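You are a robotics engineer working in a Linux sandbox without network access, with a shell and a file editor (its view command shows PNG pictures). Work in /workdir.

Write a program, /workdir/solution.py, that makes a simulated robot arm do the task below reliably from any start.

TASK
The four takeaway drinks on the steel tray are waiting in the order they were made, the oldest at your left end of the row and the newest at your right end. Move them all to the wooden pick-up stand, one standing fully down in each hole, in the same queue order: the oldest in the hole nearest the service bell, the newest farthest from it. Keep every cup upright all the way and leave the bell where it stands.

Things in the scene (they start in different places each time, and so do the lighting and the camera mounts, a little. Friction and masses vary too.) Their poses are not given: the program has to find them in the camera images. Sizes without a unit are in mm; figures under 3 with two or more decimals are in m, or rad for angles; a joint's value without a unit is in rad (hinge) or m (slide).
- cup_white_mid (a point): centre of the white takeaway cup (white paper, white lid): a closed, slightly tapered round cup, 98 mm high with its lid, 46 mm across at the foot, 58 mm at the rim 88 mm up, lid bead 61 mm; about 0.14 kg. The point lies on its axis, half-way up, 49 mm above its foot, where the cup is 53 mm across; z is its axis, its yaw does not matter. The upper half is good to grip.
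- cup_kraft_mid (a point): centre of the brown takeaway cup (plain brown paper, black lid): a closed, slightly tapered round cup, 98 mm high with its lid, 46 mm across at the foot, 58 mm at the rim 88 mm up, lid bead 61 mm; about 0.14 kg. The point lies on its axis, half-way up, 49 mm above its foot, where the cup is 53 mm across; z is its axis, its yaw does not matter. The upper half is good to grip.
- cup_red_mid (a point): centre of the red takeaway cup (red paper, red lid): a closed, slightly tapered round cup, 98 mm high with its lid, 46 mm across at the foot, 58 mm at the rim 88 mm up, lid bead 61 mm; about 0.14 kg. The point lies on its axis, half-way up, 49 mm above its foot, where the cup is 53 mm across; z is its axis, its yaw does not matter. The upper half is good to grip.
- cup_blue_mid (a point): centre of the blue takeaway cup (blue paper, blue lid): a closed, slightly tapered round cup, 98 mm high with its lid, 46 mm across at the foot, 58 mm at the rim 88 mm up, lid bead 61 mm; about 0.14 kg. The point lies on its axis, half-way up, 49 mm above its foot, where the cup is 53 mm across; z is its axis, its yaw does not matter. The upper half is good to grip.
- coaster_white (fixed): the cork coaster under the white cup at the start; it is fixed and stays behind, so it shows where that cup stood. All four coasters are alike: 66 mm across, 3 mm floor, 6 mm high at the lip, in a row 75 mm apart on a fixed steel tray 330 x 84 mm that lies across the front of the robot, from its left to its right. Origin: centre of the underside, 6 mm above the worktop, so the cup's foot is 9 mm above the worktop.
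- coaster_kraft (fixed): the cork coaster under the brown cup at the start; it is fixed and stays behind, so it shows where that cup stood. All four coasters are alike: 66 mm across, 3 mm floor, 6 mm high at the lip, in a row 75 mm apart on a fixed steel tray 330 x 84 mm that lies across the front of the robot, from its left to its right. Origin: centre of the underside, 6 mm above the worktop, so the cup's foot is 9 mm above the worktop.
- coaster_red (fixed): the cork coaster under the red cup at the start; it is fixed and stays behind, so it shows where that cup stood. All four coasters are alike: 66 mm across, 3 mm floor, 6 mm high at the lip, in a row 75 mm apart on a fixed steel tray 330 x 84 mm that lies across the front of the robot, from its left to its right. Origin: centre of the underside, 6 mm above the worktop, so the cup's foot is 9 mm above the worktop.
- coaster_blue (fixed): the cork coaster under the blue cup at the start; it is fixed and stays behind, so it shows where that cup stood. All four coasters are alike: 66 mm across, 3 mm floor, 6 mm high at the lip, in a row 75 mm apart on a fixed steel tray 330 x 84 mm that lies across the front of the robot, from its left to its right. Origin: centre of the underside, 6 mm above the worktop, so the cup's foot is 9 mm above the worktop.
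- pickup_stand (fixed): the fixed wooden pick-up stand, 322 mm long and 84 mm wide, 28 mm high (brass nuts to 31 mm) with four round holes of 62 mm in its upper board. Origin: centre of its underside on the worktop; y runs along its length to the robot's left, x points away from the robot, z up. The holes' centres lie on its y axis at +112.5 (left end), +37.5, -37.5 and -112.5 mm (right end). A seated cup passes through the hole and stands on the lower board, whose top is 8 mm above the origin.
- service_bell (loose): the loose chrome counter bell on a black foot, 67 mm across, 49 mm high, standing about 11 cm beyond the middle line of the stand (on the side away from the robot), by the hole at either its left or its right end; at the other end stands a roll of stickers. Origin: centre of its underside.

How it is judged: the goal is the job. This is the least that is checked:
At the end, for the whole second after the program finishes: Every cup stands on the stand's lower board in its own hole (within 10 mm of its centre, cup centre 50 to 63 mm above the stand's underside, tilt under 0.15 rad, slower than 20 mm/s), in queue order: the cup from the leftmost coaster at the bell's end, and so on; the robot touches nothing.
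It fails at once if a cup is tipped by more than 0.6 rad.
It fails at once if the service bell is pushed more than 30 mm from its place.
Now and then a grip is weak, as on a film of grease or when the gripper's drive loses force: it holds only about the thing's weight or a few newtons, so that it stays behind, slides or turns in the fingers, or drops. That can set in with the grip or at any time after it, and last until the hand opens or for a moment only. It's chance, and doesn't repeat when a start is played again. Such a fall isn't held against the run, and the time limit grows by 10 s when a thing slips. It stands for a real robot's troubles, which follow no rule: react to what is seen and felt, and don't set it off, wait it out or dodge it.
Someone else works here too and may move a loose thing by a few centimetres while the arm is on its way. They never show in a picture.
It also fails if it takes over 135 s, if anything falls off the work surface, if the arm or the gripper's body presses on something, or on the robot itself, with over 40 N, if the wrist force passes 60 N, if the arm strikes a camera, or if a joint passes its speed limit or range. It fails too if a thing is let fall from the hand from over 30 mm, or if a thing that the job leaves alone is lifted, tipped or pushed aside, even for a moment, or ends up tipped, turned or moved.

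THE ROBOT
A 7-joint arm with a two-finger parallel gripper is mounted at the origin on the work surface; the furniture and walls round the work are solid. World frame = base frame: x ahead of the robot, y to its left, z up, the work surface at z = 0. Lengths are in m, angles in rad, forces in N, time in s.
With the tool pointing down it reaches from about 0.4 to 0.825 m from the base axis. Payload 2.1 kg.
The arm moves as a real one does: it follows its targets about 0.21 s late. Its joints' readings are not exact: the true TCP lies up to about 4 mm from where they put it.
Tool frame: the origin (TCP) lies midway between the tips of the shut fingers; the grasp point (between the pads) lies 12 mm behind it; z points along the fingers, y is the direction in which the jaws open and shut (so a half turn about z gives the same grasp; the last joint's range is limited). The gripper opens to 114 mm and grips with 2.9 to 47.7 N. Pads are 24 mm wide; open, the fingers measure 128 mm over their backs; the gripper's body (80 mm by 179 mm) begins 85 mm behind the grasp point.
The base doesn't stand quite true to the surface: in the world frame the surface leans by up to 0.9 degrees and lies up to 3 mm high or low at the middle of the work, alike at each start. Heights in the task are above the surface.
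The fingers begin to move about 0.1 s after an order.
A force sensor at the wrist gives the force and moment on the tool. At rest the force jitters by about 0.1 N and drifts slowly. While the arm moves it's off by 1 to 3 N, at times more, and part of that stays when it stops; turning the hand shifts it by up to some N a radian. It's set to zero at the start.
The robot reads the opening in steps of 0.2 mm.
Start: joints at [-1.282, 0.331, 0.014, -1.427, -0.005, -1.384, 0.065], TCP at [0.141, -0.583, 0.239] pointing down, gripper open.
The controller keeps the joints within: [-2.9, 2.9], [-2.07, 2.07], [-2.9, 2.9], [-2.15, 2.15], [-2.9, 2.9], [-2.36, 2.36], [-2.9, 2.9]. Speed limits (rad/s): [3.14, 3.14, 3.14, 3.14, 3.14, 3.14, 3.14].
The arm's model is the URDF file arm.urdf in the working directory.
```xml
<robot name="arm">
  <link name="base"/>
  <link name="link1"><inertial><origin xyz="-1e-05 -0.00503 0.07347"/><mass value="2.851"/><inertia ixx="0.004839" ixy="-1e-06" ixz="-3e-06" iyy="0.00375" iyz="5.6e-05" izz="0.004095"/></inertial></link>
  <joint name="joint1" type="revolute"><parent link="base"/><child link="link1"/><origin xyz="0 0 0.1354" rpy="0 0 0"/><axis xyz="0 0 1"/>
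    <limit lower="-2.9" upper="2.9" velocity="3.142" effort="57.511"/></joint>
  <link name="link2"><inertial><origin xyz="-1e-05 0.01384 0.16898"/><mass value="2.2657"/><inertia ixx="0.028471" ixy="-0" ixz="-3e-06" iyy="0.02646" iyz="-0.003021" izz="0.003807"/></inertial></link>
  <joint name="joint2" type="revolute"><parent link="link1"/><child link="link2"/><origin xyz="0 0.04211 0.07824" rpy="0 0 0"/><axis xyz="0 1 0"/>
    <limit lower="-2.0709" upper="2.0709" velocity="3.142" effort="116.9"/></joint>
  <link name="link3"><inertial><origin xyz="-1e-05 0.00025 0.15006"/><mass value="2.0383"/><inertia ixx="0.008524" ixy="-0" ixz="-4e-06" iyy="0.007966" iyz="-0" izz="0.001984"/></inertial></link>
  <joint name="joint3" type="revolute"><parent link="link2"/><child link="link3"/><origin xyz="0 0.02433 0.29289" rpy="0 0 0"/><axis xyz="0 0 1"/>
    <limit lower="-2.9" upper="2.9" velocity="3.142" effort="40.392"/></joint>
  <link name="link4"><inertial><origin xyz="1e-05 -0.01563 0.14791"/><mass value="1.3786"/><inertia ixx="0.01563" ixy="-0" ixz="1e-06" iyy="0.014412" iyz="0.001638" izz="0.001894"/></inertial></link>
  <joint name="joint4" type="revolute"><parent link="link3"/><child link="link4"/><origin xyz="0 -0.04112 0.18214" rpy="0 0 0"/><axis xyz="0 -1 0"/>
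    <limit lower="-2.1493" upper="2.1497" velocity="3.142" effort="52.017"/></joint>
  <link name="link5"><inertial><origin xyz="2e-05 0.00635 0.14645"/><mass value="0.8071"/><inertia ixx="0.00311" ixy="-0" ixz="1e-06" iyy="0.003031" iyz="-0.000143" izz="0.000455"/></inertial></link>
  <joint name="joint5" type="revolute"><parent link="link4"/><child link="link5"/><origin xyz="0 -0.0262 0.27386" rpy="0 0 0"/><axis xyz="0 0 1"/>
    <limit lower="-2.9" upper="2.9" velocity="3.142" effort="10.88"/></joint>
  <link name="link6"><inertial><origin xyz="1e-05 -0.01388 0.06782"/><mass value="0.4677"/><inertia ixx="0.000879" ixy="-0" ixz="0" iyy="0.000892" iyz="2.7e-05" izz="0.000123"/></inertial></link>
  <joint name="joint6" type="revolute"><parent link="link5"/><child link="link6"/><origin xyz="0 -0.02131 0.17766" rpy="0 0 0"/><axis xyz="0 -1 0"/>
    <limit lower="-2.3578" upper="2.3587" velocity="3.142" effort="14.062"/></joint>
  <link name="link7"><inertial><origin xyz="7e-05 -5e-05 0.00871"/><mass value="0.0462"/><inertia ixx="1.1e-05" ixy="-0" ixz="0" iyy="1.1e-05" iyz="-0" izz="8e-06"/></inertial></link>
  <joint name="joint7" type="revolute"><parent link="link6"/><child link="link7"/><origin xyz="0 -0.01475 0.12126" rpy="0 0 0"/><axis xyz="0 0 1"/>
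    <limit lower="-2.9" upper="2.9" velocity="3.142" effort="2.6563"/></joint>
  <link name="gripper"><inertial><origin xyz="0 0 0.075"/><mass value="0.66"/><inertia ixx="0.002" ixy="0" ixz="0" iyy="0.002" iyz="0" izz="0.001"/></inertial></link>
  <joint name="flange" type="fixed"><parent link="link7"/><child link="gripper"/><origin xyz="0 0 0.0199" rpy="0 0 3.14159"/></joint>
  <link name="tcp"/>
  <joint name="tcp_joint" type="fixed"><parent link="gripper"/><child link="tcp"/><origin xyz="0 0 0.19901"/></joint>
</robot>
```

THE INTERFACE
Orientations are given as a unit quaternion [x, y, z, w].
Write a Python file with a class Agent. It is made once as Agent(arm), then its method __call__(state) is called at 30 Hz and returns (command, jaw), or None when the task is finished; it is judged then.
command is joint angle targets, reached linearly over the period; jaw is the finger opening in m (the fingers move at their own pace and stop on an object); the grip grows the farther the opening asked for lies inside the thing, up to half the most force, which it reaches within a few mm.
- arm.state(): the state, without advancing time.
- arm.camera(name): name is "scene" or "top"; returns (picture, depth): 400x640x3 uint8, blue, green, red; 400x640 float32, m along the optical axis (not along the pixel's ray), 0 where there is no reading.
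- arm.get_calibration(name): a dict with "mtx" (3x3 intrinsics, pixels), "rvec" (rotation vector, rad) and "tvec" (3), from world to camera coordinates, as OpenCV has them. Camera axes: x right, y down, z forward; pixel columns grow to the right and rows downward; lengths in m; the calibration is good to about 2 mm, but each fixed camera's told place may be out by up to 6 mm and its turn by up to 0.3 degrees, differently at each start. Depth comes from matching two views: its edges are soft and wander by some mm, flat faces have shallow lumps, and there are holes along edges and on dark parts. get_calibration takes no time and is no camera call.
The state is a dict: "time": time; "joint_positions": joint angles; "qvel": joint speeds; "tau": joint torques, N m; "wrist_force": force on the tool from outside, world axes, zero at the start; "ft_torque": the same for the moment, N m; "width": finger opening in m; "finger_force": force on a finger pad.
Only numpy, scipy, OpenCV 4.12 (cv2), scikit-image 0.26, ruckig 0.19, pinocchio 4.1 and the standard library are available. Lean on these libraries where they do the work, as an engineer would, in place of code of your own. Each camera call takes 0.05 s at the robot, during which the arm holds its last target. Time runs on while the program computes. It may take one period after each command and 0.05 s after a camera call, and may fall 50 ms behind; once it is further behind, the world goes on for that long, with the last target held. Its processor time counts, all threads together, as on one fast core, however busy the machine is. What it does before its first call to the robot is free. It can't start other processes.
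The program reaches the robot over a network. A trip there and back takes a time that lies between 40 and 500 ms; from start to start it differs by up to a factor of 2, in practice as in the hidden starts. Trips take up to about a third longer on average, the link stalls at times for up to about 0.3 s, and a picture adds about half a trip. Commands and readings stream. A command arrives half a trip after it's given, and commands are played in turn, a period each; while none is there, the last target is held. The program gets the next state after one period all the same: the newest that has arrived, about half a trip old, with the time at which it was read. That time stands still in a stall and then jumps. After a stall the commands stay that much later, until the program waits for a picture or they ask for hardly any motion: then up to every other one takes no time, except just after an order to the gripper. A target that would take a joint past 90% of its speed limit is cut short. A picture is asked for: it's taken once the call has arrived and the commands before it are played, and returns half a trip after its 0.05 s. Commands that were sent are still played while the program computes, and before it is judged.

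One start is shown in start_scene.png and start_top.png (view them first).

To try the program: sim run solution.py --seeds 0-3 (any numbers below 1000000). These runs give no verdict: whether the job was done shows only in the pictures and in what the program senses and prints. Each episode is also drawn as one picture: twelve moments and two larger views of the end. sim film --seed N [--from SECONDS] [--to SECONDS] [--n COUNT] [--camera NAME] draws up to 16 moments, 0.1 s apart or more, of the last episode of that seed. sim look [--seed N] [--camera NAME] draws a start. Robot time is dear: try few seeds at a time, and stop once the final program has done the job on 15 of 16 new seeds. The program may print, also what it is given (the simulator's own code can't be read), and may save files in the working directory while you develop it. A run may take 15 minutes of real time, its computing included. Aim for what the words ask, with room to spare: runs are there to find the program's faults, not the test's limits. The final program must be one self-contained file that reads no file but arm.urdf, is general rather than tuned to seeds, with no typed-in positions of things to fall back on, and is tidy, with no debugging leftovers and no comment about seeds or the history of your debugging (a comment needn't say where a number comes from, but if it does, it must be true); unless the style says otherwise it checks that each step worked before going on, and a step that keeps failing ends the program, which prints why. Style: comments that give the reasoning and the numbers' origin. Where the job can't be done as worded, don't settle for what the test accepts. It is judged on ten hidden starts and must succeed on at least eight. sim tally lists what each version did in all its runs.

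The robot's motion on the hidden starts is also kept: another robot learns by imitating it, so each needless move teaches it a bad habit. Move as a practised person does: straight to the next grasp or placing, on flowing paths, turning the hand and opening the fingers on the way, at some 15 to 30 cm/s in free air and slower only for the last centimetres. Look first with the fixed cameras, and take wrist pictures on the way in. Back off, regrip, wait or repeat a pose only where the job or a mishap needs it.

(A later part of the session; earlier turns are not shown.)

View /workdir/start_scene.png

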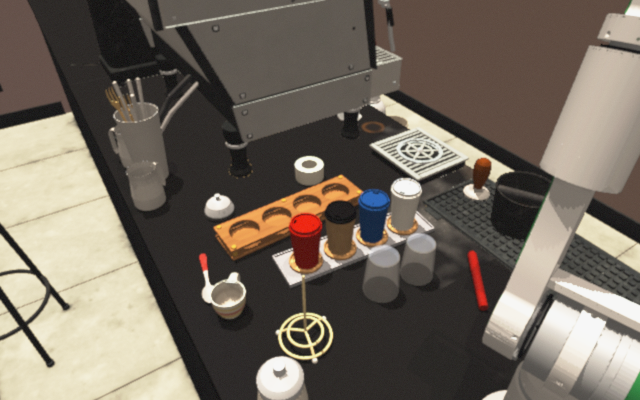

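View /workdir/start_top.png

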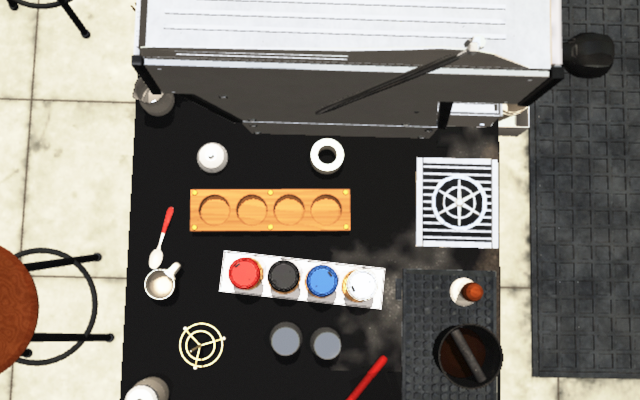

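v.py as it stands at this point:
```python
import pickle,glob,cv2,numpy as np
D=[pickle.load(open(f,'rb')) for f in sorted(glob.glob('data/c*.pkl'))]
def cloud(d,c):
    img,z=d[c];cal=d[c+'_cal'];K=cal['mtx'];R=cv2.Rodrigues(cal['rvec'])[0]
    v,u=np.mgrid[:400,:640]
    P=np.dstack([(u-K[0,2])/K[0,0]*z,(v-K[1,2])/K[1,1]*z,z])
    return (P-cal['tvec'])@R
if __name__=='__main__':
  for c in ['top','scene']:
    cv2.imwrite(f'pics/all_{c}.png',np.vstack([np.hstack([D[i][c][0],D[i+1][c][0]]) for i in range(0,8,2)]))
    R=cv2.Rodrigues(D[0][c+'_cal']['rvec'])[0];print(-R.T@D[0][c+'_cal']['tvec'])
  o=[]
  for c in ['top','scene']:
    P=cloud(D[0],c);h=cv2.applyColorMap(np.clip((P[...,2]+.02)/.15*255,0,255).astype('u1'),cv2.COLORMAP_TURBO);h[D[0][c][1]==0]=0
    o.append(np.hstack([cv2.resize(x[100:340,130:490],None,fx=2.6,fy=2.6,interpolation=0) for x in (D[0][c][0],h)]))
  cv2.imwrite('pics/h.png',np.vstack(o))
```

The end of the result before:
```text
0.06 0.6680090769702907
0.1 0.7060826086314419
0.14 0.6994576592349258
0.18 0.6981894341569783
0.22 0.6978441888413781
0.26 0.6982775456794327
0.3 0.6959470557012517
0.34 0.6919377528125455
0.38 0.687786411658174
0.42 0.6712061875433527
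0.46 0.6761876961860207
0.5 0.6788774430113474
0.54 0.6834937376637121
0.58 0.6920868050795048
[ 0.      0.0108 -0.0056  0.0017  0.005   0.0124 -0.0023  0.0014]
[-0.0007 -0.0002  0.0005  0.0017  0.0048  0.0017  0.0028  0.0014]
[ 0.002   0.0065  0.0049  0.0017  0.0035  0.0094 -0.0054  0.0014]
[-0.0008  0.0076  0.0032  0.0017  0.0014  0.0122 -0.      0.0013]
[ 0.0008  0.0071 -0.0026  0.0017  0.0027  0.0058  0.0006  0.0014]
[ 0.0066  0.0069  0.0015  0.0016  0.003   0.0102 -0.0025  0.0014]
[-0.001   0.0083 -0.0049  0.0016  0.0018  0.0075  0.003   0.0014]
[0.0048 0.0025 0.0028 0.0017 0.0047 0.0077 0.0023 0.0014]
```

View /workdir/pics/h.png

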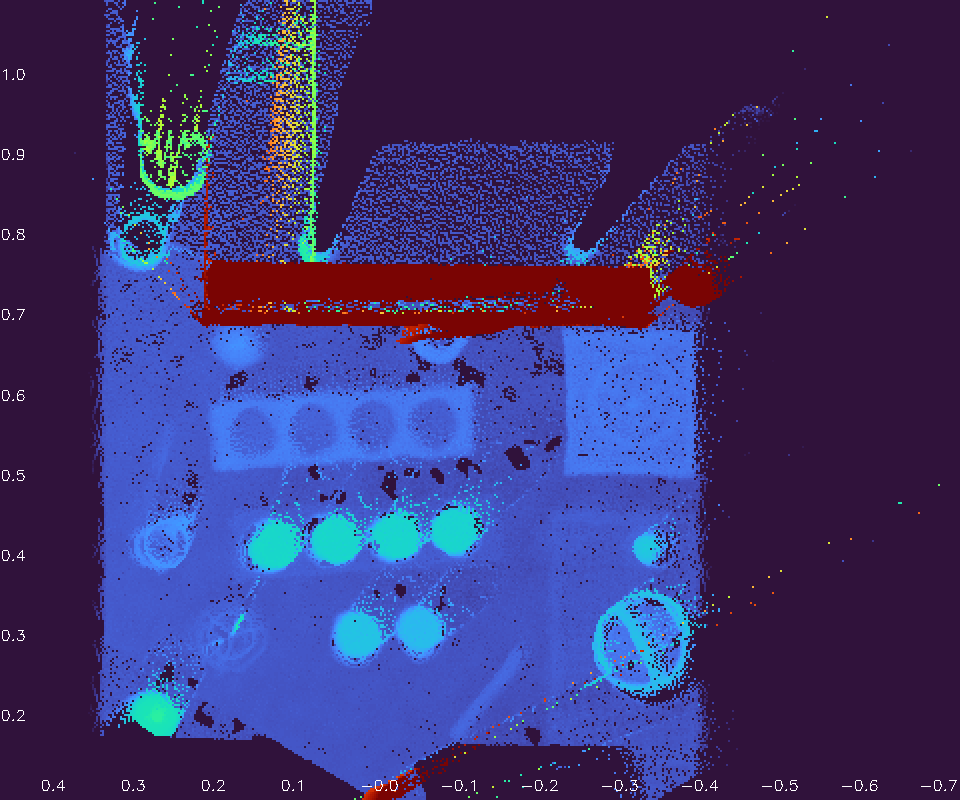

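```bash
cd /workdir; cat > per.py <<'E'
import cv2, numpy as np, pinocchio as pin
from scipy import ndimage
from scipy.optimize import least_squares
from scipy.spatial.transform import Rotation
CUP_H=.098
def cloud(depth,cal):
    K=cal['mtx'];v,u=np.nonzero(depth>0);z=depth[v,u]
    p=np.c_[(u-K[0,2])/K[0,0]*z,(v-K[1,2])/K[1,1]*z,z]
    return (p-np.ravel(cal['tvec']))@cv2.Rodrigues(cal['rvec'])[0]
def plane(P):
    P=P[(abs(P[:,2])<.025)&(np.hypot(P[:,0]-.5,P[:,1])<.3)][::5]
    A=np.c_[P[:,:2],np.ones(len(P))];k=np.array([0,0,np.median(P[:,2])])
    for t in [.01,.006,.004,.003,.003,.003]:
        w=abs(A@k-P[:,2])<t;k=np.linalg.lstsq(A[w],P[w,2],rcond=None)[0]
    return k
def level(P,k):
    n=np.array([-k[0],-k[1],1]);R=Rotation.align_vectors([n],[[0,0,1]])[0].as_matrix()
    return (P-[0,0,k[2]])@R
def cupd(P,mid,tilt=(0,0)):
    a=np.array([*tilt,1.]);a/=np.linalg.norm(a)
    d=P-mid;z=d@a;r=np.sqrt(np.maximum((d*d).sum(-1)-z*z,0));z=z+.049
    return np.maximum(r-np.interp(z,[0,.084,.086,.092,.098],[.023,.0287,.0305,.0305,.027]),z-CUP_H),r,z
def standh(xy,p):
    c,s=np.cos(p[2]),np.sin(p[2]);d=xy-p[:2];x=c*d[...,0]+s*d[...,1];y=-s*d[...,0]+c*d[...,1]
    out=np.maximum(abs(x)-.042,abs(y)-.161);hole=np.hypot(x,abs(abs(y)-.075)-.0375)-.031
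    sg=lambda t:.5+.5*np.tanh(t/.003)
    return sg(-out)*(.008+.02*sg(hole)),out
E
cat > v3.py <<'E'
from v import D
from per import *
import matplotlib
E
cat > v3.py <<'E'
from v import D
from per import *
np.set_printoptions(precision=1,suppress=True,linewidth=200)
prof=[]
for d in D:
    V={}
    for c in ['top','scene']:
        P=cloud(d[c][1],d[c+'_cal']);V[c]=level(P,plane(P))
    P=V['top'];L=P[(abs(P[:,2]-.107)<.007)&(abs(P[:,0]-.43)<.1)&(abs(P[:,1])<.24)]
    from scipy.cluster.vq import kmeans2
    y0=L[:,1].mean();C=kmeans2(L[:,:2],np.array([[L[:,0].mean(),y0+k*.075] for k in (1.5,.5,-.5,-1.5)]),minit='matrix')[0]
    res={}
    for c in V:
        P=V[c];o=[]
        for x in C:
            m=np.r_[x,.058]
            for it in range(2):
                Q=P[(np.hypot(*(P[:,:2]-m[:2]).T)<.037)&(P[:,2]>.025)&(P[:,2]<.12)]
                m=least_squares(lambda p:cupd(Q,p)[0],m,loss='cauchy',f_scale=.002,x_scale=.01).x
            o.append(m)
            if c=='scene':
                prof.append(np.c_[cupd(Q,m)[1:]]);t=least_squares(lambda p:cupd(Q,p[:3],p[3:])[0],np.r_[m,0,0],loss='cauchy',f_scale=.002,x_scale=.01).x[3:]
                print('   tilt',t*1000,end='')
        Q=P[(abs(P[:,0]-.56)<.075)&(abs(P[:,1])<.23)&(P[:,2]<.036)]
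        s=least_squares(lambda p:standh(Q[:,:2],p)[0]-Q[:,2],[.56,0,0],loss='soft_l1',f_scale=.003,x_scale=[.01,.01,.1]).x if c=='top' else least_squares(lambda p:standh(Q[:,:2],p)[0]-Q[:,2],res['top'][1],loss='soft_l1',f_scale=.003,x_scale=[.01,.01,.1]).x
        res[c]=np.array(o),s
    print('\ntop',res['top'][0].ravel()*1000,res['top'][1]*1000,'spacing',np.linalg.norm(np.diff(res['top'][0][:,:2],axis=0),axis=1)*1000)
    print(' centroid-top',(C-res['top'][0][:,:2]).ravel()*1000)
    print(' sc-top',(res['scene'][0]-res['top'][0]).ravel()*1000,(res['scene'][1]-res['top'][1])*1000)
prof=np.vstack(prof)
print([(int(z*1000),round(1000*np.median(prof[abs(prof[:,1]-z)<.001,0]),1)) for z in np.arange(.02,.1,.004)])
m=pin.buildModelFromUrdf('arm.urdf');dd=m.createData();f=m.getFrameId('tcp')
q=np.array([-1.282, 0.331, 0.014, -1.427, -0.005, -1.384, 0.065]);pin.framesForwardKinematics(m,dd,q);print(dd.oMf[f])
np.set_printoptions(precision=3)
for z in [.05,.06,.07,.08]:
  for x in [.42,.40,.39,.38]:
    T=pin.SE3(np.array([[0,-1,0],[-1,0,0],[0,0,-1.]]),np.array([x,0,z]))
    r=least_squares(lambda q:np.r_[pin.log6((pin.framesForwardKinematics(m,dd,q),dd.oMf[f])[1].actInv(T)).vector,q[2]*.01],[0,.3,0,-2,0,-.8,0]);print(z,x,r.x)
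E
python v3.py
```

```text
   tilt [ 13.2 -25.6]   tilt [-6.2 -1.7]   tilt [-20.    2.9]   tilt [32.7  8.5]
top [ 417.   111.9   54.2  421.2   34.2   54.3  426.3  -43.3   54.5  436.  -118.3   53.8] [564.9  23.8  65. ] spacing [77.8 77.7 75.7]
 centroid-top [-0.9 -2.5  2.8 -1.8  2.6  0.5 -0.7  3.2]
 sc-top [  6.1 -10.8   0.8   9.  -10.1  -0.2   9.   -7.9   0.5   6.3  -4.    0.3] [  5.5  -9.4 -14.8]
   tilt [ 6.2 -5. ]   tilt [20.  -1.1]   tilt [ -8.3 -36.6]   tilt [0.2 5.5]
top [ 419.8   59.6   55.1  422.7  -22.2   54.1  419.9  -98.9   53.1  420.7 -174.2   53.3] [579.   -5.5 -12.1] spacing [81.9 76.7 75.4]
 centroid-top [-1.  -4.8 -3.5 -0.3  0.4  2.3 -2.8  2.2]
 sc-top [ 0.2 -0.8 -0.1 -1.4  6.   0.8  2.6  6.   1.6  2.8  5.4 -0.1] [  0.5   2.8 -34.6]
   tilt [ 0.1 17.2]   tilt [6.1 7.2]   tilt [-8. -4.]   tilt [-10.7 -31. ]
top [ 437.9   59.4   53.5  435.1   -9.6   54.   427.3  -84.9   53.6  419.4 -163.5   53.3] [579.2  16.  -91.6] spacing [69.1 75.7 79. ]
 centroid-top [ 0.6 -0.6 -1.3 -1.   0.2 -1.1 -1.6  2.1]
 sc-top [-5.4  4.5  2.8 -6.3  0.4  0.7 -6.2  0.2  1.9 -4.9  5.   1.8] [-5.   0.4  0.5]
   tilt [19.9 -0.3]   tilt [-8.5  3.5]   tilt [43.4 -9.2]   tilt [-9.1 -8.7]
top [ 443.9   62.    53.6  439.2  -14.4   52.6  434.4  -91.    53.8  426.5 -164.    51.8] [564.5  -1.8  57.8] spacing [76.5 76.8 73.4]
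 centroid-top [ 2.6 -1.4 -0.4  0.8 -0.6  2.4  1.3  2. ]
 sc-top [ -5.9  -6.7   1.4  -7.5  -5.2   1.6 -10.3  -2.7  -0.6  -6.9  -3.1   3.7] [ -8.5  -5.2 -13.9]
   tilt [ 11.6 -11.5]   tilt [-19.3 -24.5]   tilt [-17.7 -43.3]   tilt [ 40.4 -36.7]
top [ 441.4   89.3   55.1  440.5   14.9   55.8  432.3  -59.2   56.2  430.9 -139.4   53.6] [560.7  17.   75.8] spacing [74.4 74.6 80.2]
 centroid-top [-3.1 -1.4 -3.8  1.   0.5  0.4 -1.1  3.9]
 sc-top [ 3.4 -1.  -0.3 -0.6  1.7 -0.3  4.9 -0.2 -1.   6.4  4.1 -0.9] [ 6.9 -3.6  6.1]
   tilt [ 1.6 -8.3]   tilt [17.  37.8]   tilt [ 8.  -4.7]   tilt [-7.  -9.4]
top [ 437.5   96.6   54.   436.6   21.8   53.9  431.3  -52.5   52.4  429.6 -129.2   53.4] [559.2 -13.5  64.4] spacing [74.8 74.4 76.8]
 centroid-top [ 2.9  0.4  0.4  0.1  0.2 -0.1  0.5  1. ]
 sc-top [-2.6 -1.6  0.9 -6.5 -2.2  1.  -5.   1.9  1.2 -7.1  0.4  1.8] [-6.3 -2.  -7.2]
   tilt [ 38.3 -15.9]   tilt [ 23.2 -13.3]   tilt [18.8  5.9]   tilt [11.9 10.7]
top [ 439.4   74.9   54.   430.9   -0.3   53.8  430.5  -71.1   53.3  424.1 -147.8   52.7] [554.9 -25.  -14.1] spacing [75.8 70.7 77. ]
 centroid-top [ 1.1 -0.3  3.3  0.3 -2.4 -0.   1.2  2.6]
 sc-top [ 4.   0.9  0.9  8.2 -1.7  2.1  2.6 -4.1  1.6  1.8 -2.3  2. ] [ -2.   -2.1 -44.8]
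   tilt [-3.2 -4.2]   tilt [47.1 28.9]   tilt [14.7 16.5]   tilt [ -0.5 -18.3]
top [ 431.3   62.5   52.   427.5  -10.6   53.   429.1  -84.9   53.9  426.6 -166.1   52.1] [558.6  15.7  -8.7] spacing [73.1 74.4 81.2]
 centroid-top [ 1.3 -0.3  2.1 -4.2  0.3 -3.5  1.9  4.2]
 sc-top [ 7.2  1.8  3.5  7.4 -0.3  1.7  6.7 -1.3  2.1  6.4  6.2  2.6] [  4.9  -0.2 -12.9]
[(20, np.float64(24.5)), (24, np.float64(24.7)), (28, np.float64(24.9)), (32, np.float64(25.1)), (36, np.float64(25.3)), (40, np.float64(25.7)), (44, np.float64(26.0)), (48, np.float64(26.3)), (52, np.float64(26.5)), (56, np.float64(26.9)), (60, np.float64(27.1)), (64, np.float64(27.3)), (68, np.float64(27.5)), (72, np.float64(27.8)), (76, np.float64(28.1)), (80, np.float64(28.4)), (84, np.float64(28.9)), (88, np.float64(29.5)), (92, np.float64(29.6)), (96, np.float64(21.4))]
  R =
     0.23573    -0.971819 -0.000458395
   -0.971819     -0.23573  0.000249897
-0.000350912  0.000386569           -1
  p =  0.141141 -0.583201  0.238402

0.05 0.42 [ 0.088  0.157  0.    -2.118  0.    -0.866  1.659]
0.05 0.4 [ 0.092  0.119  0.    -2.164  0.    -0.858  1.663]
0.05 0.39 [ 0.095  0.1    0.    -2.186  0.    -0.855  1.666]
0.05 0.38 [ 0.097  0.08   0.    -2.208  0.    -0.853  1.668]
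0.06 0.42 [ 0.088  0.142  0.    -2.108  0.    -0.891  1.659]
0.06 0.4 [ 0.092  0.103 -0.    -2.154  0.    -0.885  1.663]
0.06 0.39 [ 0.095  0.083  0.    -2.176  0.    -0.882  1.666]
0.06 0.38 [ 0.097  0.063  0.    -2.198  0.    -0.88   1.668]
0.07 0.42 [ 0.088  0.127 -0.    -2.098  0.    -0.917  1.659]
0.07 0.4 [ 0.092  0.087  0.    -2.143  0.    -0.911  1.663]
0.07 0.39 [ 0.095  0.067  0.    -2.165  0.    -0.909  1.666]
0.07 0.38 [ 0.097  0.047  0.    -2.187  0.    -0.908  1.668]
0.08 0.42 [ 0.088  0.112  0.    -2.087  0.    -0.942  1.659]
0.08 0.4 [ 0.092  0.072  0.    -2.132  0.    -0.937  1.663]
0.08 0.39 [ 0.095  0.052 -0.    -2.154  0.    -0.936  1.666]
0.08 0.38 [ 0.097  0.032  0.    -2.175  0.    -0.935  1.668]
```

```bash
cd /workdir; cat > v4.py <<'E'
from v import *
a=cv2.resize(D[0]['scene'][0][175:305,225:445],None,fx=7,fy=7,interpolation=cv2.INTER_CUBIC)
z1=D[0]['top'][1];z2=D[0]['top2'][1];df=np.clip((z1-z2)*5000+128,0,255).astype('u1')
b=cv2.cvtColor(cv2.resize(df[170:310,180:400],None,fx=7,fy=7,interpolation=0),8)
cv2.imwrite('pics/h.png',np.vstack([a,b[:700]]))
E
python v4.py
```

View /workdir/pics/h.png

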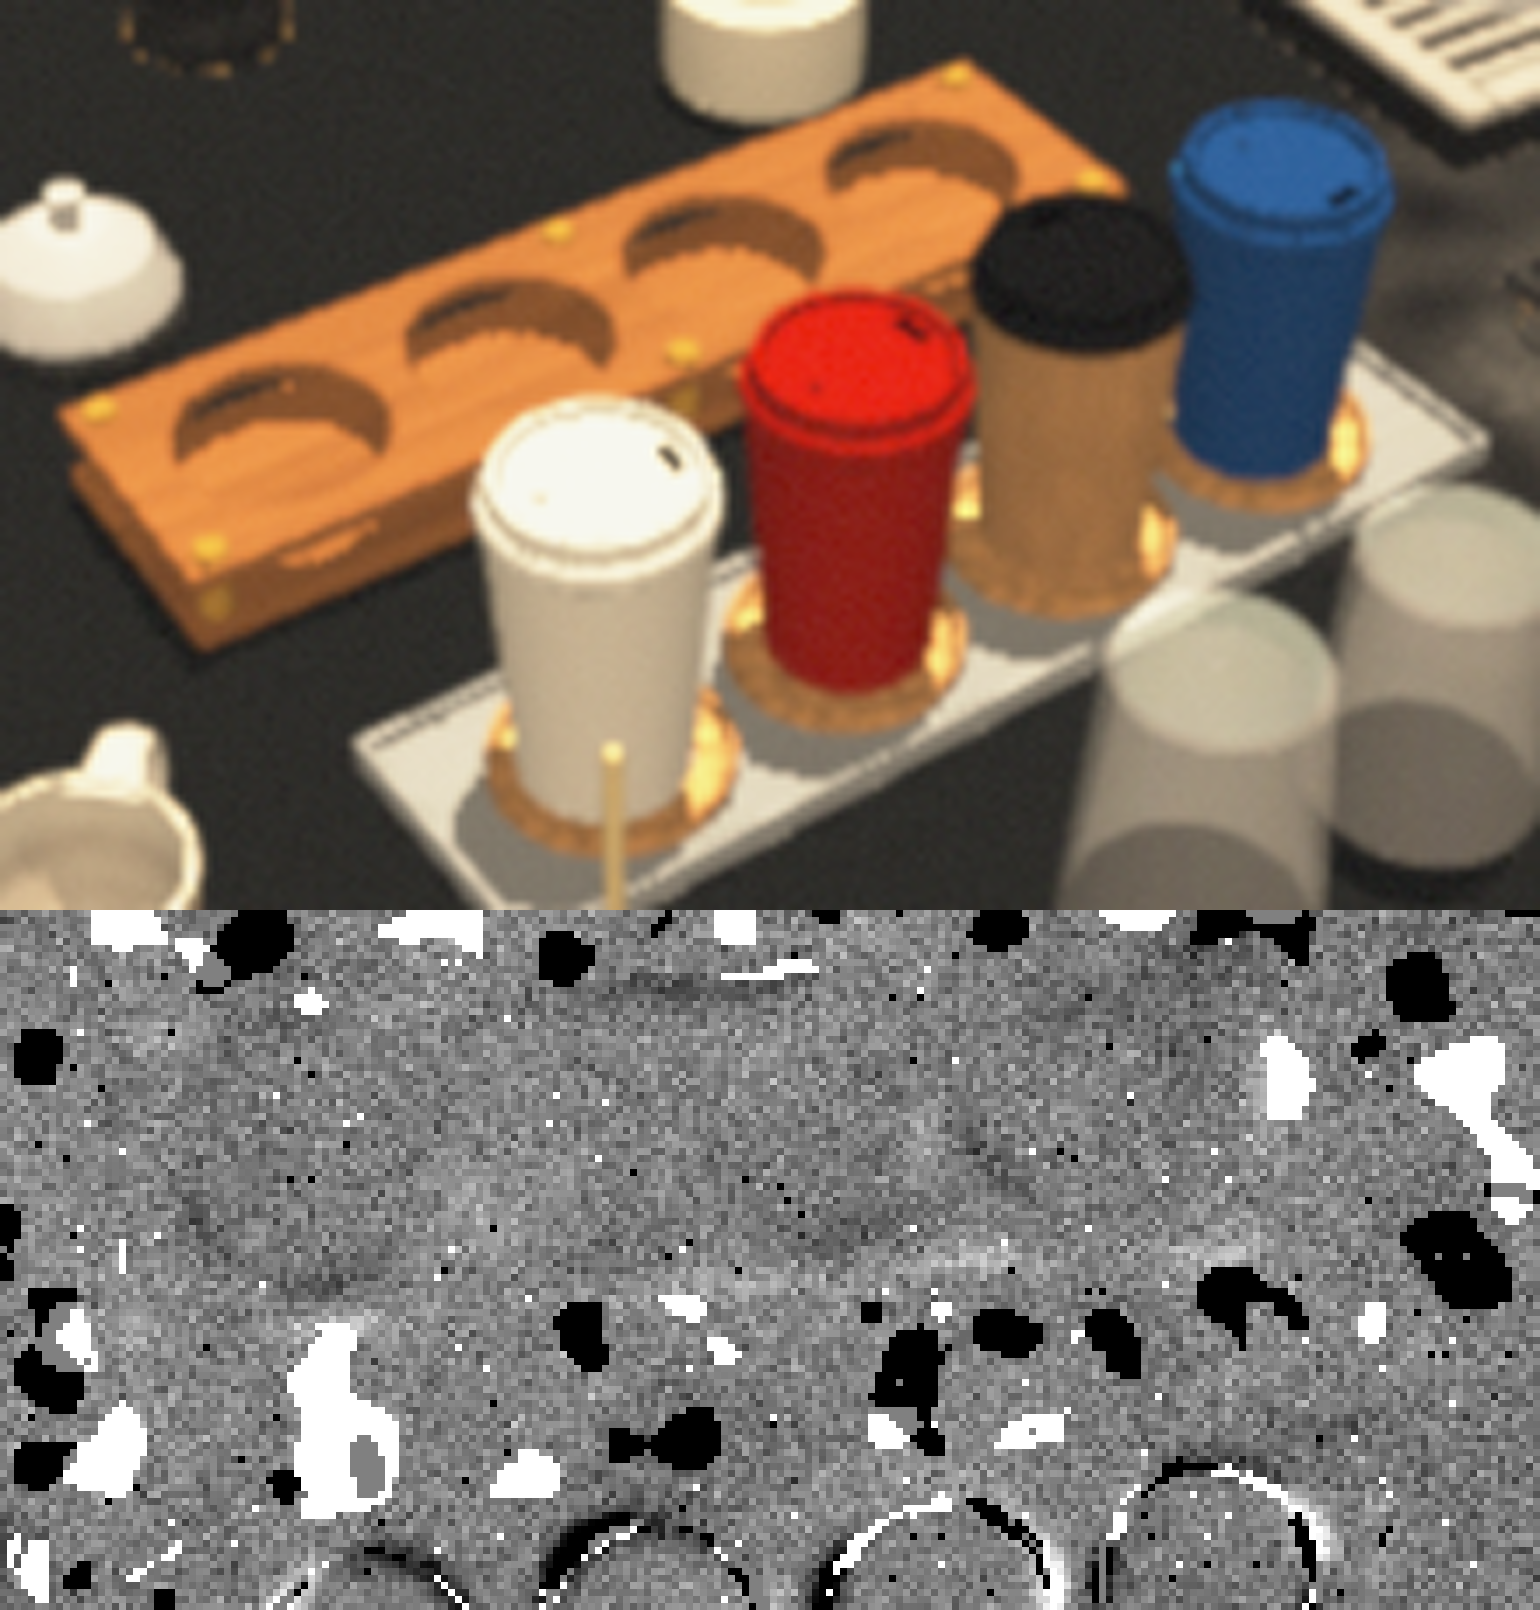

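```bash
cd /workdir; cat > part1.py <<'E'
"""Move four takeaway cups from the tray into the pick-up stand, in queue order.

Everything is planned in the worktop frame: the robot's frame, tilted so that z = 0 is the
worktop. The top camera finds the stand, the bell and the cups. The scene camera sees under
the hand, so it does all later measuring; because it measures cup, fingers and hole alike,
its mounting error drops out of the differences that matter.
"""
import cv2
import numpy as np
import pinocchio as pin
from scipy import ndimage
from scipy.optimize import least_squares
from scipy.spatial.transform import Rotation

# Sizes from the task sheet (m).
CUP_HEIGHT, FOOT_R, RIM_R, RIM_Z, BEAD_R = 0.098, 0.023, 0.029, 0.088, 0.0305
COASTER_Z = 0.009                       # a cup's foot on the tray
STAND_HALF = np.array([0.042, 0.161])
STAND_TOP, STAND_FLOOR, HOLE_R = 0.028, 0.008, 0.031
HOLE_Y = np.array([0.1125, 0.0375, -0.0375, -0.1125])   # left to right
BELL_X = 0.11                           # beyond the stand's middle line
LID_R = 0.027                           # flat top of the lid, read off the pictures
UP = np.array([0.0, 0.0, 1.0])


class Failure(Exception):
    """A step cannot be done; the message says why."""


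def unit(v):
    return v / np.linalg.norm(v, axis=-1, keepdims=True)


def yaw_matrix(yaw):
    c, s = np.cos(yaw), np.sin(yaw)
    return np.array([[c, -s, 0.0], [s, c, 0.0], [0.0, 0.0, 1.0]])


def turn_between(a, b):
    """The least rotation that takes direction a to direction b."""
    return pin.Quaternion.FromTwoVectors(a, b).matrix()


# ---------------------------------------------------------------------------- seeing

class Camera:
    """A fixed camera, levelled on the worktop that it sees."""

    def __init__(self, arm, name):
        self.arm, self.name = arm, name
        cal = arm.get_calibration(name)
        self.K = np.asarray(cal["mtx"], float)
        self.R = cv2.Rodrigues(np.asarray(cal["rvec"], float))[0]
        self.t = np.ravel(cal["tvec"]).astype(float)
        v, u = np.mgrid[:400, :640]
        self.rays = (np.dstack([u, v, np.ones_like(u)]) @ np.linalg.inv(self.K).T)

    @property
    def position(self):
        return -self.t @ self.R

    def snap(self):
        self.image, self.depth = self.arm.camera(self.name)

    def move_frame(self, R, t):
        """From now on report in the frame whose pose in the present one is (R, t)."""
        self.R, self.t = self.R @ R, self.t + self.R @ t

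    def level(self):
        """Make the worktop z = 0; returns its plane z = a x + b y + c in the robot's frame."""
        P = self.points(step=3)
        # The worktop is the main surface near z = 0 in front of the robot.
        P = P[(abs(P[:, 2]) < 0.025) & (np.hypot(P[:, 0] - 0.5, P[:, 1]) < 0.3)]
        if len(P) < 500:
            raise Failure(f"the {self.name} camera does not see the worktop")
        A = np.c_[P[:, :2], np.ones(len(P))]
        plane = np.array([0.0, 0.0, np.median(P[:, 2])])
        for band in (0.01, 0.006, 0.004, 0.003, 0.003):   # down to twice the depth noise
            near = abs(A @ plane - P[:, 2]) < band
            plane = np.linalg.lstsq(A[near], P[near, 2], rcond=None)[0]
        self.move_frame(*plane_frame(plane))
        return plane

    def project(self, P):
        p = (P @ self.R.T + self.t) @ self.K.T
        return p[..., :2] / p[..., 2:]

    def points(self, centre=None, radius=0.0, step=1):
        """The depth readings as points: all, or those in the picture of a ball."""
        window = np.s_[::step, ::step]
        if centre is not None:
            u, v = self.project(centre)
            r = self.K[0, 0] * radius / (self.R @ centre + self.t)[2]
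            window = np.s_[max(int(v - r), 0):max(int(v + r), 0):step,
                           max(int(u - r), 0):max(int(u + r), 0):step]
        depth = self.depth[window]
        return (self.rays[window][depth > 0] * depth[depth > 0, None] - self.t) @ self.R

    def match_edges(self, P, tangents, reach):
        """For outline points P, the strongest colour edge within `reach` pixels across.

        Returns the edges' pixels, their normals, and weights (0 where hidden or faint).
        """
        px = self.project(P)
        normal = unit(self.project(P + 1e-4 * tangents) - px)[:, ::-1] * [1, -1]
        steps = np.arange(-reach - 0.5, reach + 0.6, 0.25)
        line = (px[:, None] + steps[:, None] * normal[:, None]).astype(np.float32)
        colour = cv2.remap(self.image, line, None, cv2.INTER_CUBIC).astype(float)
        contrast = np.linalg.norm(colour[:, 4:] - colour[:, :-4], axis=2)    # per pixel
        best = contrast.argmax(axis=1)
        weight = np.clip((contrast.max(axis=1) - 8) / 20, 0, 1)     # pixel noise gives about 8
        weight[(best == 0) | (best == contrast.shape[1] - 1)] = 0
        seen = cv2.remap(self.depth, px[None].astype(np.float32), None, cv2.INTER_NEAREST)[0]
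        weight[(seen > 0) & (seen < (P @ self.R.T + self.t)[:, 2] - 0.025)] = 0
        return px + steps[best + 2, None] * normal, normal, weight

    def fit_outline(self, outline, guess, extra=lambda p: []):
        """Refine a pose on colour edges, which unlike depth edges do not wander.

        outline(pose) gives points and tangents; extra(pose) further residuals of unit spread.
        """
        pose = np.asarray(guess, float)
        for reach in (3.0, 1.5):
            edge, normal, weight = self.match_edges(*outline(pose), reach)

            def residuals(p):
                miss = ((self.project(outline(p)[0]) - edge) * normal).sum(axis=1)
                return np.r_[weight * miss / 0.5, extra(p)]     # edges are good to 0.5 pixel

            pose = least_squares(residuals, pose, loss="cauchy", x_scale="jac",
                                 ftol=1e-3, max_nfev=10).x
        return pose


def plane_frame(plane):
    a, b, c = plane
    return turn_between(UP, np.array([-a, -b, 1.0])), c * UP


def height_map(P, corner, shape, cell):
    """Mean height of the points in each cell; empty cells take their nearest neighbour's."""
    ij = np.floor((P[:, :2] - corner) / cell).astype(int)
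    inside = ((ij >= 0) & (ij < shape)).all(axis=1)
    index = np.ravel_multi_index(ij[inside].T, shape)
    count = np.bincount(index, minlength=np.prod(shape)).reshape(shape)
    total = np.bincount(index, P[inside, 2], np.prod(shape)).reshape(shape)
    nearest = ndimage.distance_transform_edt(count == 0, return_distances=False,
                                             return_indices=True)
    return (total / np.maximum(count, 1))[tuple(nearest)].astype(np.float32)


def from_stand(stand, local):
    """Points given in the frame of the stand (x, y, yaw), in the worktop frame."""
    return np.asarray(local) @ yaw_matrix(stand[2]).T + [stand[0], stand[1], 0.0]


def stand_heights(xy, stand):
    """The stand's height at xy, with edges as soft as the depth camera's."""
    x, y = np.moveaxis((xy - stand[:2]) @ yaw_matrix(stand[2])[:2, :2], -1, 0)
    inside = np.minimum(STAND_HALF[0] - abs(x), STAND_HALF[1] - abs(y))
    board = np.hypot(x, abs(y[..., None] - HOLE_Y).min(axis=-1)) - HOLE_R
    inside, board = 0.5 + 0.5 * np.tanh(np.array([inside, board]) / 0.003)
    return inside * (STAND_FLOOR + (STAND_TOP - STAND_FLOOR) * board)


def find_stand(top):
    """Rough (x, y, yaw) of the stand: its relief matched over the top camera's height map."""
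    cell, corner, shape = 0.004, np.array([0.25, -0.45]), (160, 225)    # the arm's reach
    heights = np.minimum(height_map(top.points(), corner, shape, cell), 0.05)
    grid = np.dstack(np.mgrid[-20:21, -45:46]) * cell
    found = []
    for yaw in np.arange(-0.3, 0.31, 0.03):
        relief = stand_heights(grid, np.array([0.0, 0.0, yaw])).astype(np.float32)
        score = cv2.matchTemplate(heights, relief, cv2.TM_CCOEFF_NORMED)
        at = np.unravel_index(score.argmax(), score.shape)
        found.append((score.max(), *(corner + (np.add(at, (20, 45)) + 0.5) * cell), yaw))
    score, *stand = max(found)
    if score < 0.45:
        raise Failure("the pick-up stand is not to be seen")
    return np.array(stand)


def fit_stand(camera, stand):
    """The stand's (x, y, yaw) as this camera sees it, from a guess good to about 2 cm."""
    P = camera.points(from_stand(stand, [0, 0, 0]), 0.2, step=2)
    local = (P - from_stand(stand, [0, 0, 0])) @ yaw_matrix(stand[2])
    P = P[(abs(local) < [*(STAND_HALF + 0.02), STAND_TOP + 0.008]).all(axis=1)]
    stand = least_squares(lambda p: (stand_heights(P[:, :2], p) - P[:, 2]) / 0.003, stand,
                          loss="soft_l1", x_scale="jac", ftol=1e-3).x
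    # The outline of the upper board: four sides and four holes.
    local, along = [], []
    for side in (-1, 1):
        for s in np.linspace(-0.95, 0.95, 30):
            local.append(STAND_HALF * [side, s])
            along.append([0, 1])
        for s in np.linspace(-0.8, 0.8, 15):
            local.append(STAND_HALF * [s, side])
            along.append([1, 0])
    for y in HOLE_Y:
        for a in np.linspace(0, 2 * np.pi, 16, endpoint=False):
            local.append([HOLE_R * np.cos(a), y + HOLE_R * np.sin(a)])
            along.append([-np.sin(a), np.cos(a)])
    local = np.c_[local, np.full(len(local), STAND_TOP)]
    along = np.c_[along, np.zeros(len(along))]
    return camera.fit_outline(lambda p: (from_stand(p, local), along @ yaw_matrix(p[2]).T), stand)


def bell_is_left(top, stand):
    """The bell is a dome, highest in its middle; the roll of stickers is hollow there."""
    middles = []
    for y in HOLE_Y[[0, -1]]:
        place = from_stand(stand, [BELL_X, y, 0.03])
        P = top.points(place, 0.1)
        P = P[(np.hypot(*(P - place)[:, :2].T) < 0.075) & (P[:, 2] < 0.06)]
        P = P[((P - place) @ yaw_matrix(stand[2]))[:, 0] > STAND_HALF[0] + 0.01 - BELL_X]
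        # The round thing is the 67 mm disc that holds the most raised points.
        raised = P[P[:, 2] > 0.015]
        if len(raised) < 100:
            middles.append(0.0)
            continue
        trials = place[:2] + np.dstack(np.mgrid[-12:13, -12:13]).reshape(-1, 2) * 0.004
        within = cdist(trials, raised[:, :2]) < 0.034
        centre = raised[within[within.sum(axis=1).argmax()], :2].mean(axis=0)
        middle = P[np.hypot(*(P[:, :2] - centre).T) < 0.01, 2]
        middles.append(np.median(middle) if len(middle) > 20 else 0.0)  # dark hollows give no depth
    if abs(middles[0] - middles[1]) < 0.012:
        raise Failure("cannot tell the bell from the roll of stickers")
    return middles[0] > middles[1]


# A cup's pose is (x, y, z of its foot, x and y slope of its axis).

def cup_axis(cup):
    return unit(np.array([cup[3], cup[4], 1.0]))


def cup_point(cup, height):
    return cup[:3] + height * cup_axis(cup)


def cup_radius(height):
    return FOOT_R + (RIM_R - FOOT_R) * height / RIM_Z


def cup_distance(offsets, axis):
    """Signed distance from a cup's skin of points given relative to its foot."""
    z = offsets @ axis
    r = np.sqrt(np.maximum((offsets ** 2).sum(axis=-1) - z ** 2, 0))
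    return np.maximum(np.maximum(r - cup_radius(z), z - CUP_HEIGHT), -z)


def cup_outline(cup, eye):
    """The silhouette from the side: both flanks, the foot's near arc, the lid's far arc."""
    axis = cup_axis(cup)
    side = unit(pin.skew(axis) @ (eye - cup[:3]))
    front = pin.skew(side) @ axis
    z = np.linspace(0.008, 0.08, 16)[:, None]
    a = np.linspace(-1.1, 1.1, 10)[:, None]
    arc, arc_along = np.cos(a) * front + np.sin(a) * side, np.cos(a) * side - np.sin(a) * front
    P = np.vstack([z * axis + cup_radius(z) * side, z * axis - cup_radius(z) * side,
                   FOOT_R * arc, CUP_HEIGHT * axis - LID_R * arc])
    return cup[:3] + P, np.vstack([np.tile(axis, (2 * len(z), 1)), arc_along, arc_along])


def find_row(top, stand):
    """Rough poses of the four cups, left to right: the lids on the robot's side of the stand."""
    cell, corner, shape = 0.003, stand[:2] - [0.3, 0.35], (100, 234)
    heights = height_map(top.points(), corner, shape, cell)
    lids = (abs(heights - COASTER_Z - CUP_HEIGHT) < 0.009).astype(np.float32)
    disc = (np.hypot(*np.mgrid[-9:10, -9:10]) * cell <= LID_R).astype(np.float32)
    cover = cv2.filter2D(lids, -1, disc / disc.sum())
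    cups = []
    for _ in HOLE_Y:
        i, j = np.unravel_index(cover.argmax(), shape)
        if cover[i, j] < 0.5:
            raise Failure(f"only {len(cups)} cups are to be seen")
        cups.append(np.r_[corner + (np.array([i, j]) + 0.5) * cell, COASTER_Z, 0.0, 0.0])
        cv2.circle(cover, (int(j), int(i)), int(0.05 / cell), 0.0, -1)
    return sorted(cups, key=lambda cup: -cup[1])


def fit_cup(camera, guess, others=(), search=0.0, lean=0.02):
    """A cup's pose near `guess`, or None if there is no cup.

    `search` is how far it may have been moved, `lean` the tilt to be expected (rad);
    points on the cups `others` are left out.
    """
    P = camera.points(cup_point(guess, CUP_HEIGHT / 2), 0.07 + search, step=2)
    P = P[(P[:, 2] > max(guess[2], STAND_TOP) + 0.006) & (P[:, 2] < guess[2] + CUP_HEIGHT + 0.025)]
    for other in others:
        P = P[cup_distance(P - other[:3], cup_axis(other)) > 0.005]
    cup = np.array(guess, float)
    P = P[cup_distance(P - cup[:3], cup_axis(cup)) < 1.5 * search + 0.015]
    if len(P) < 60:
        return None
    if search:
        steps = np.arange(-search, search + 1e-6, 0.005)
        feet = cup[:3] + np.dstack(np.meshgrid(steps, steps, [0.0])).reshape(-1, 3)
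        miss = cup_distance(P[::1 + len(P) // 300] - feet[:, None], cup_axis(cup))
        cup[:3] = feet[np.exp(-(miss / 0.004) ** 2).sum(axis=1).argmax()]
        P = P[cup_distance(P - cup[:3], cup_axis(cup)) < 0.012]

    def depth_residuals(p, spread):
        return np.r_[cup_distance(P - p[:3], cup_axis(p)) / spread, (p[3:] - guess[3:]) / lean]

    cup = least_squares(depth_residuals, cup, args=(0.003,), loss="cauchy", x_scale="jac",
                        ftol=1e-3, max_nfev=15).x
    P = P[abs(cup_distance(P - cup[:3], cup_axis(cup))) < 0.005]
    if len(P) < 60:
        return None
    # Neighbouring depth readings share their error, so each counts for little beside an edge.
    return camera.fit_outline(lambda p: cup_outline(p, camera.position), cup,
                              lambda p: depth_residuals(p, 0.008))
E
sed -i 's/^from scipy.spatial.transform import Rotation/from scipy.spatial.distance import cdist/' part1.py
cat > t1.py <<'E'
from v import D
from part1 import *
import time
np.set_printoptions(precision=1,suppress=True,linewidth=200)
class A:
    def __init__(s,d): s.d=d
    def get_calibration(s,n): return s.d[n+'_cal']
    def camera(s,n): return s.d[n]
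ims=[]
for d in D:
    a=A(d);top=Camera(a,'top');sc=Camera(a,'scene');t0=time.process_time()
    top.snap();sc.snap();top.level();sc.level()
    s0=find_stand(top);s1=fit_stand(top,s0);s2=fit_stand(sc,s1);b=bell_is_left(top,s1);row=find_row(top,s1)
    t1=time.process_time()
    print(s0*1000,s1*1000,(s2-s1)*1000,b,t1-t0)
    im=cv2.resize(sc.image,None,fx=4,fy=4,interpolation=2);cs=[]
    for c in row:
        g=c.copy();g[:3]=from_stand(s2,(c[:3]-np.r_[s1[:2],0])@yaw_matrix(s1[2]))
        t0=time.process_time();f=fit_cup(sc,g,search=.015,lean=.2);print('   ',(f-g)*1000,round(time.process_time()-t0,3));cs.append(f)
        for p in sc.project(cup_outline(f,sc.position)[0]): cv2.circle(im,tuple(np.round(p*4+1.5).astype(int)),1,(0,255,0),-1)
    for y in HOLE_Y:
        for p in sc.project(from_stand(s2,[[HOLE_R*np.cos(t),y+HOLE_R*np.sin(t),.028] for t in np.arange(0,6.3,.3)])): cv2.circle(im,tuple(np.round(p*4+1.5).astype(int)),1,(255,255,0),-1)
    print('   spacing',np.linalg.norm(np.diff(np.array(cs)[:,:2],axis=0),axis=1)*1000)
    ims.append(im[680:1240,860:1820])
cv2.imwrite('pics/h.png',np.vstack([np.hstack(ims[i:i+2]) for i in (0,2,6)]))
E
OMP_NUM_THREADS=1 python t1.py
```

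View /workdir/pics/h.png

```text
[564.  24.  60.] [563.9  22.7  58.5] [ 6.4 -6.5 -0.1] True 0.13403501399999995
    [ 3.  -1.5 -0.9 -0.9 -4.4] 0.024
    [  3.3  -6.7  -2.2 -47.   35.9] 0.019
    [  3.   -1.7  -1.8 -14.5  19.2] 0.019
    [  2.2  -2.4  -0.4 -24.3  20.7] 0.022
   spacing [80.8 73.  73.2]
[576. -80. -30.] [576.9 -80.3 -11.5] [ 0.8  7.  -6. ] False 0.1327016740000001
    [  0.4  -1.5  -1.8  -7.4 -19.9] 0.024
    [ 1.  -0.6 -1.6 11.7 -1.1] 0.02
    [ -2.    0.4  -1.4  33.7 -36.5] 0.018
    [  6.6  -2.5  -2.8 -13.    5.3] 0.023
   spacing [77.1 74.  78. ]
[572. -60. -90.] [572.5 -58.1 -84.2] [-4.   2.7  4.8] False 0.13097283500000012
    [  1.5  -0.4  -0.6 -40.   17.8] 0.019
    [  2.4  -2.   -2.2 -26.5  14.4] 0.017
    [  2.9   1.3  -1.2 -17.3   8.4] 0.017
    [  1.8  -1.3  -0.3 -11.   19.7] 0.016
   spacing [73.8 75.1 74.9]
[564.   0.  60.] [564.1  -2.5  52.4] [-7.7 -2.9  5.2] False 0.13970821600000005
    [  3.2  -3.   -1.3 -31.4  15.9] 0.019
    [  2.9  -3.   -2.  -36.1  25.3] 0.021
    [ -2.9  -1.2  -4.6  23.  -17.9] 0.019
    [ -0.7   1.8  -2.2  40.4 -38.5] 0.02
   spacing [75.4 71.1 72.3]
[564. -56.  60.] [566.8 -56.8  71.8] [6.5 1.1 7.5] False 0.13005293200000012
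    [  3.8  -1.6  -1.6 -32.4  14.2] 0.019
    [  1.5   2.2  -1.5 -33.3   8.9] 0.018
    [  2.2  -1.   -1.2 -55.   28. ] 0.02
    [ -7.3   4.6  -6.2 118.1 -52.3] 0.022
   spacing [71.4 78.2 70.4]
[560. -12.  60.] [559.  -13.6  68.7] [-5.4  0.1 -3.1] True 0.1313709449999998
    [ -2.8  -0.3  -2.5  39.1 -31.6] 0.018
    [  1.1  -2.5  -2.  -23.5  12. ] 0.02
    [ 1.8 -2.  -2.4 -4.9  8.3] 0.018
    [ -0.4  -0.1  -0.5  12.4 -18.7] 0.019
   spacing [77.2 71.7 76.3]
[556.  48. -30.] [555.7  46.9 -24.7] [ 2.  -0.3  7.5] False 0.1299714810000001
    [ 2.1  4.5 -1.8  7.4 -8.8] 0.018
    [ 3.8  0.9 -0.2  1.2 -8. ] 0.02
    [ 2.8  0.1 -0.5 10.8 -3.2] 0.022
    [  4.2  -3.6  -1.6 -18.   27.8] 0.021
   spacing [78.7 73.1 75.9]
[556. -56.  -0.] [557.3 -58.9 -10.8] [5.7 3.9 2.1] True 0.12997483399999998
    [  3.   -1.   -1.3 -27.6  16.1] 0.025
    [ 0.3 -0.2  0.1 10.9 -4.4] 0.025
    [  2.5  -3.   -0.8 -26.3  39.6] 0.018
    [-0.1  0.8 -2.9  7.9 -1.6] 0.018
   spacing [74.5 77.8 71.4]
```

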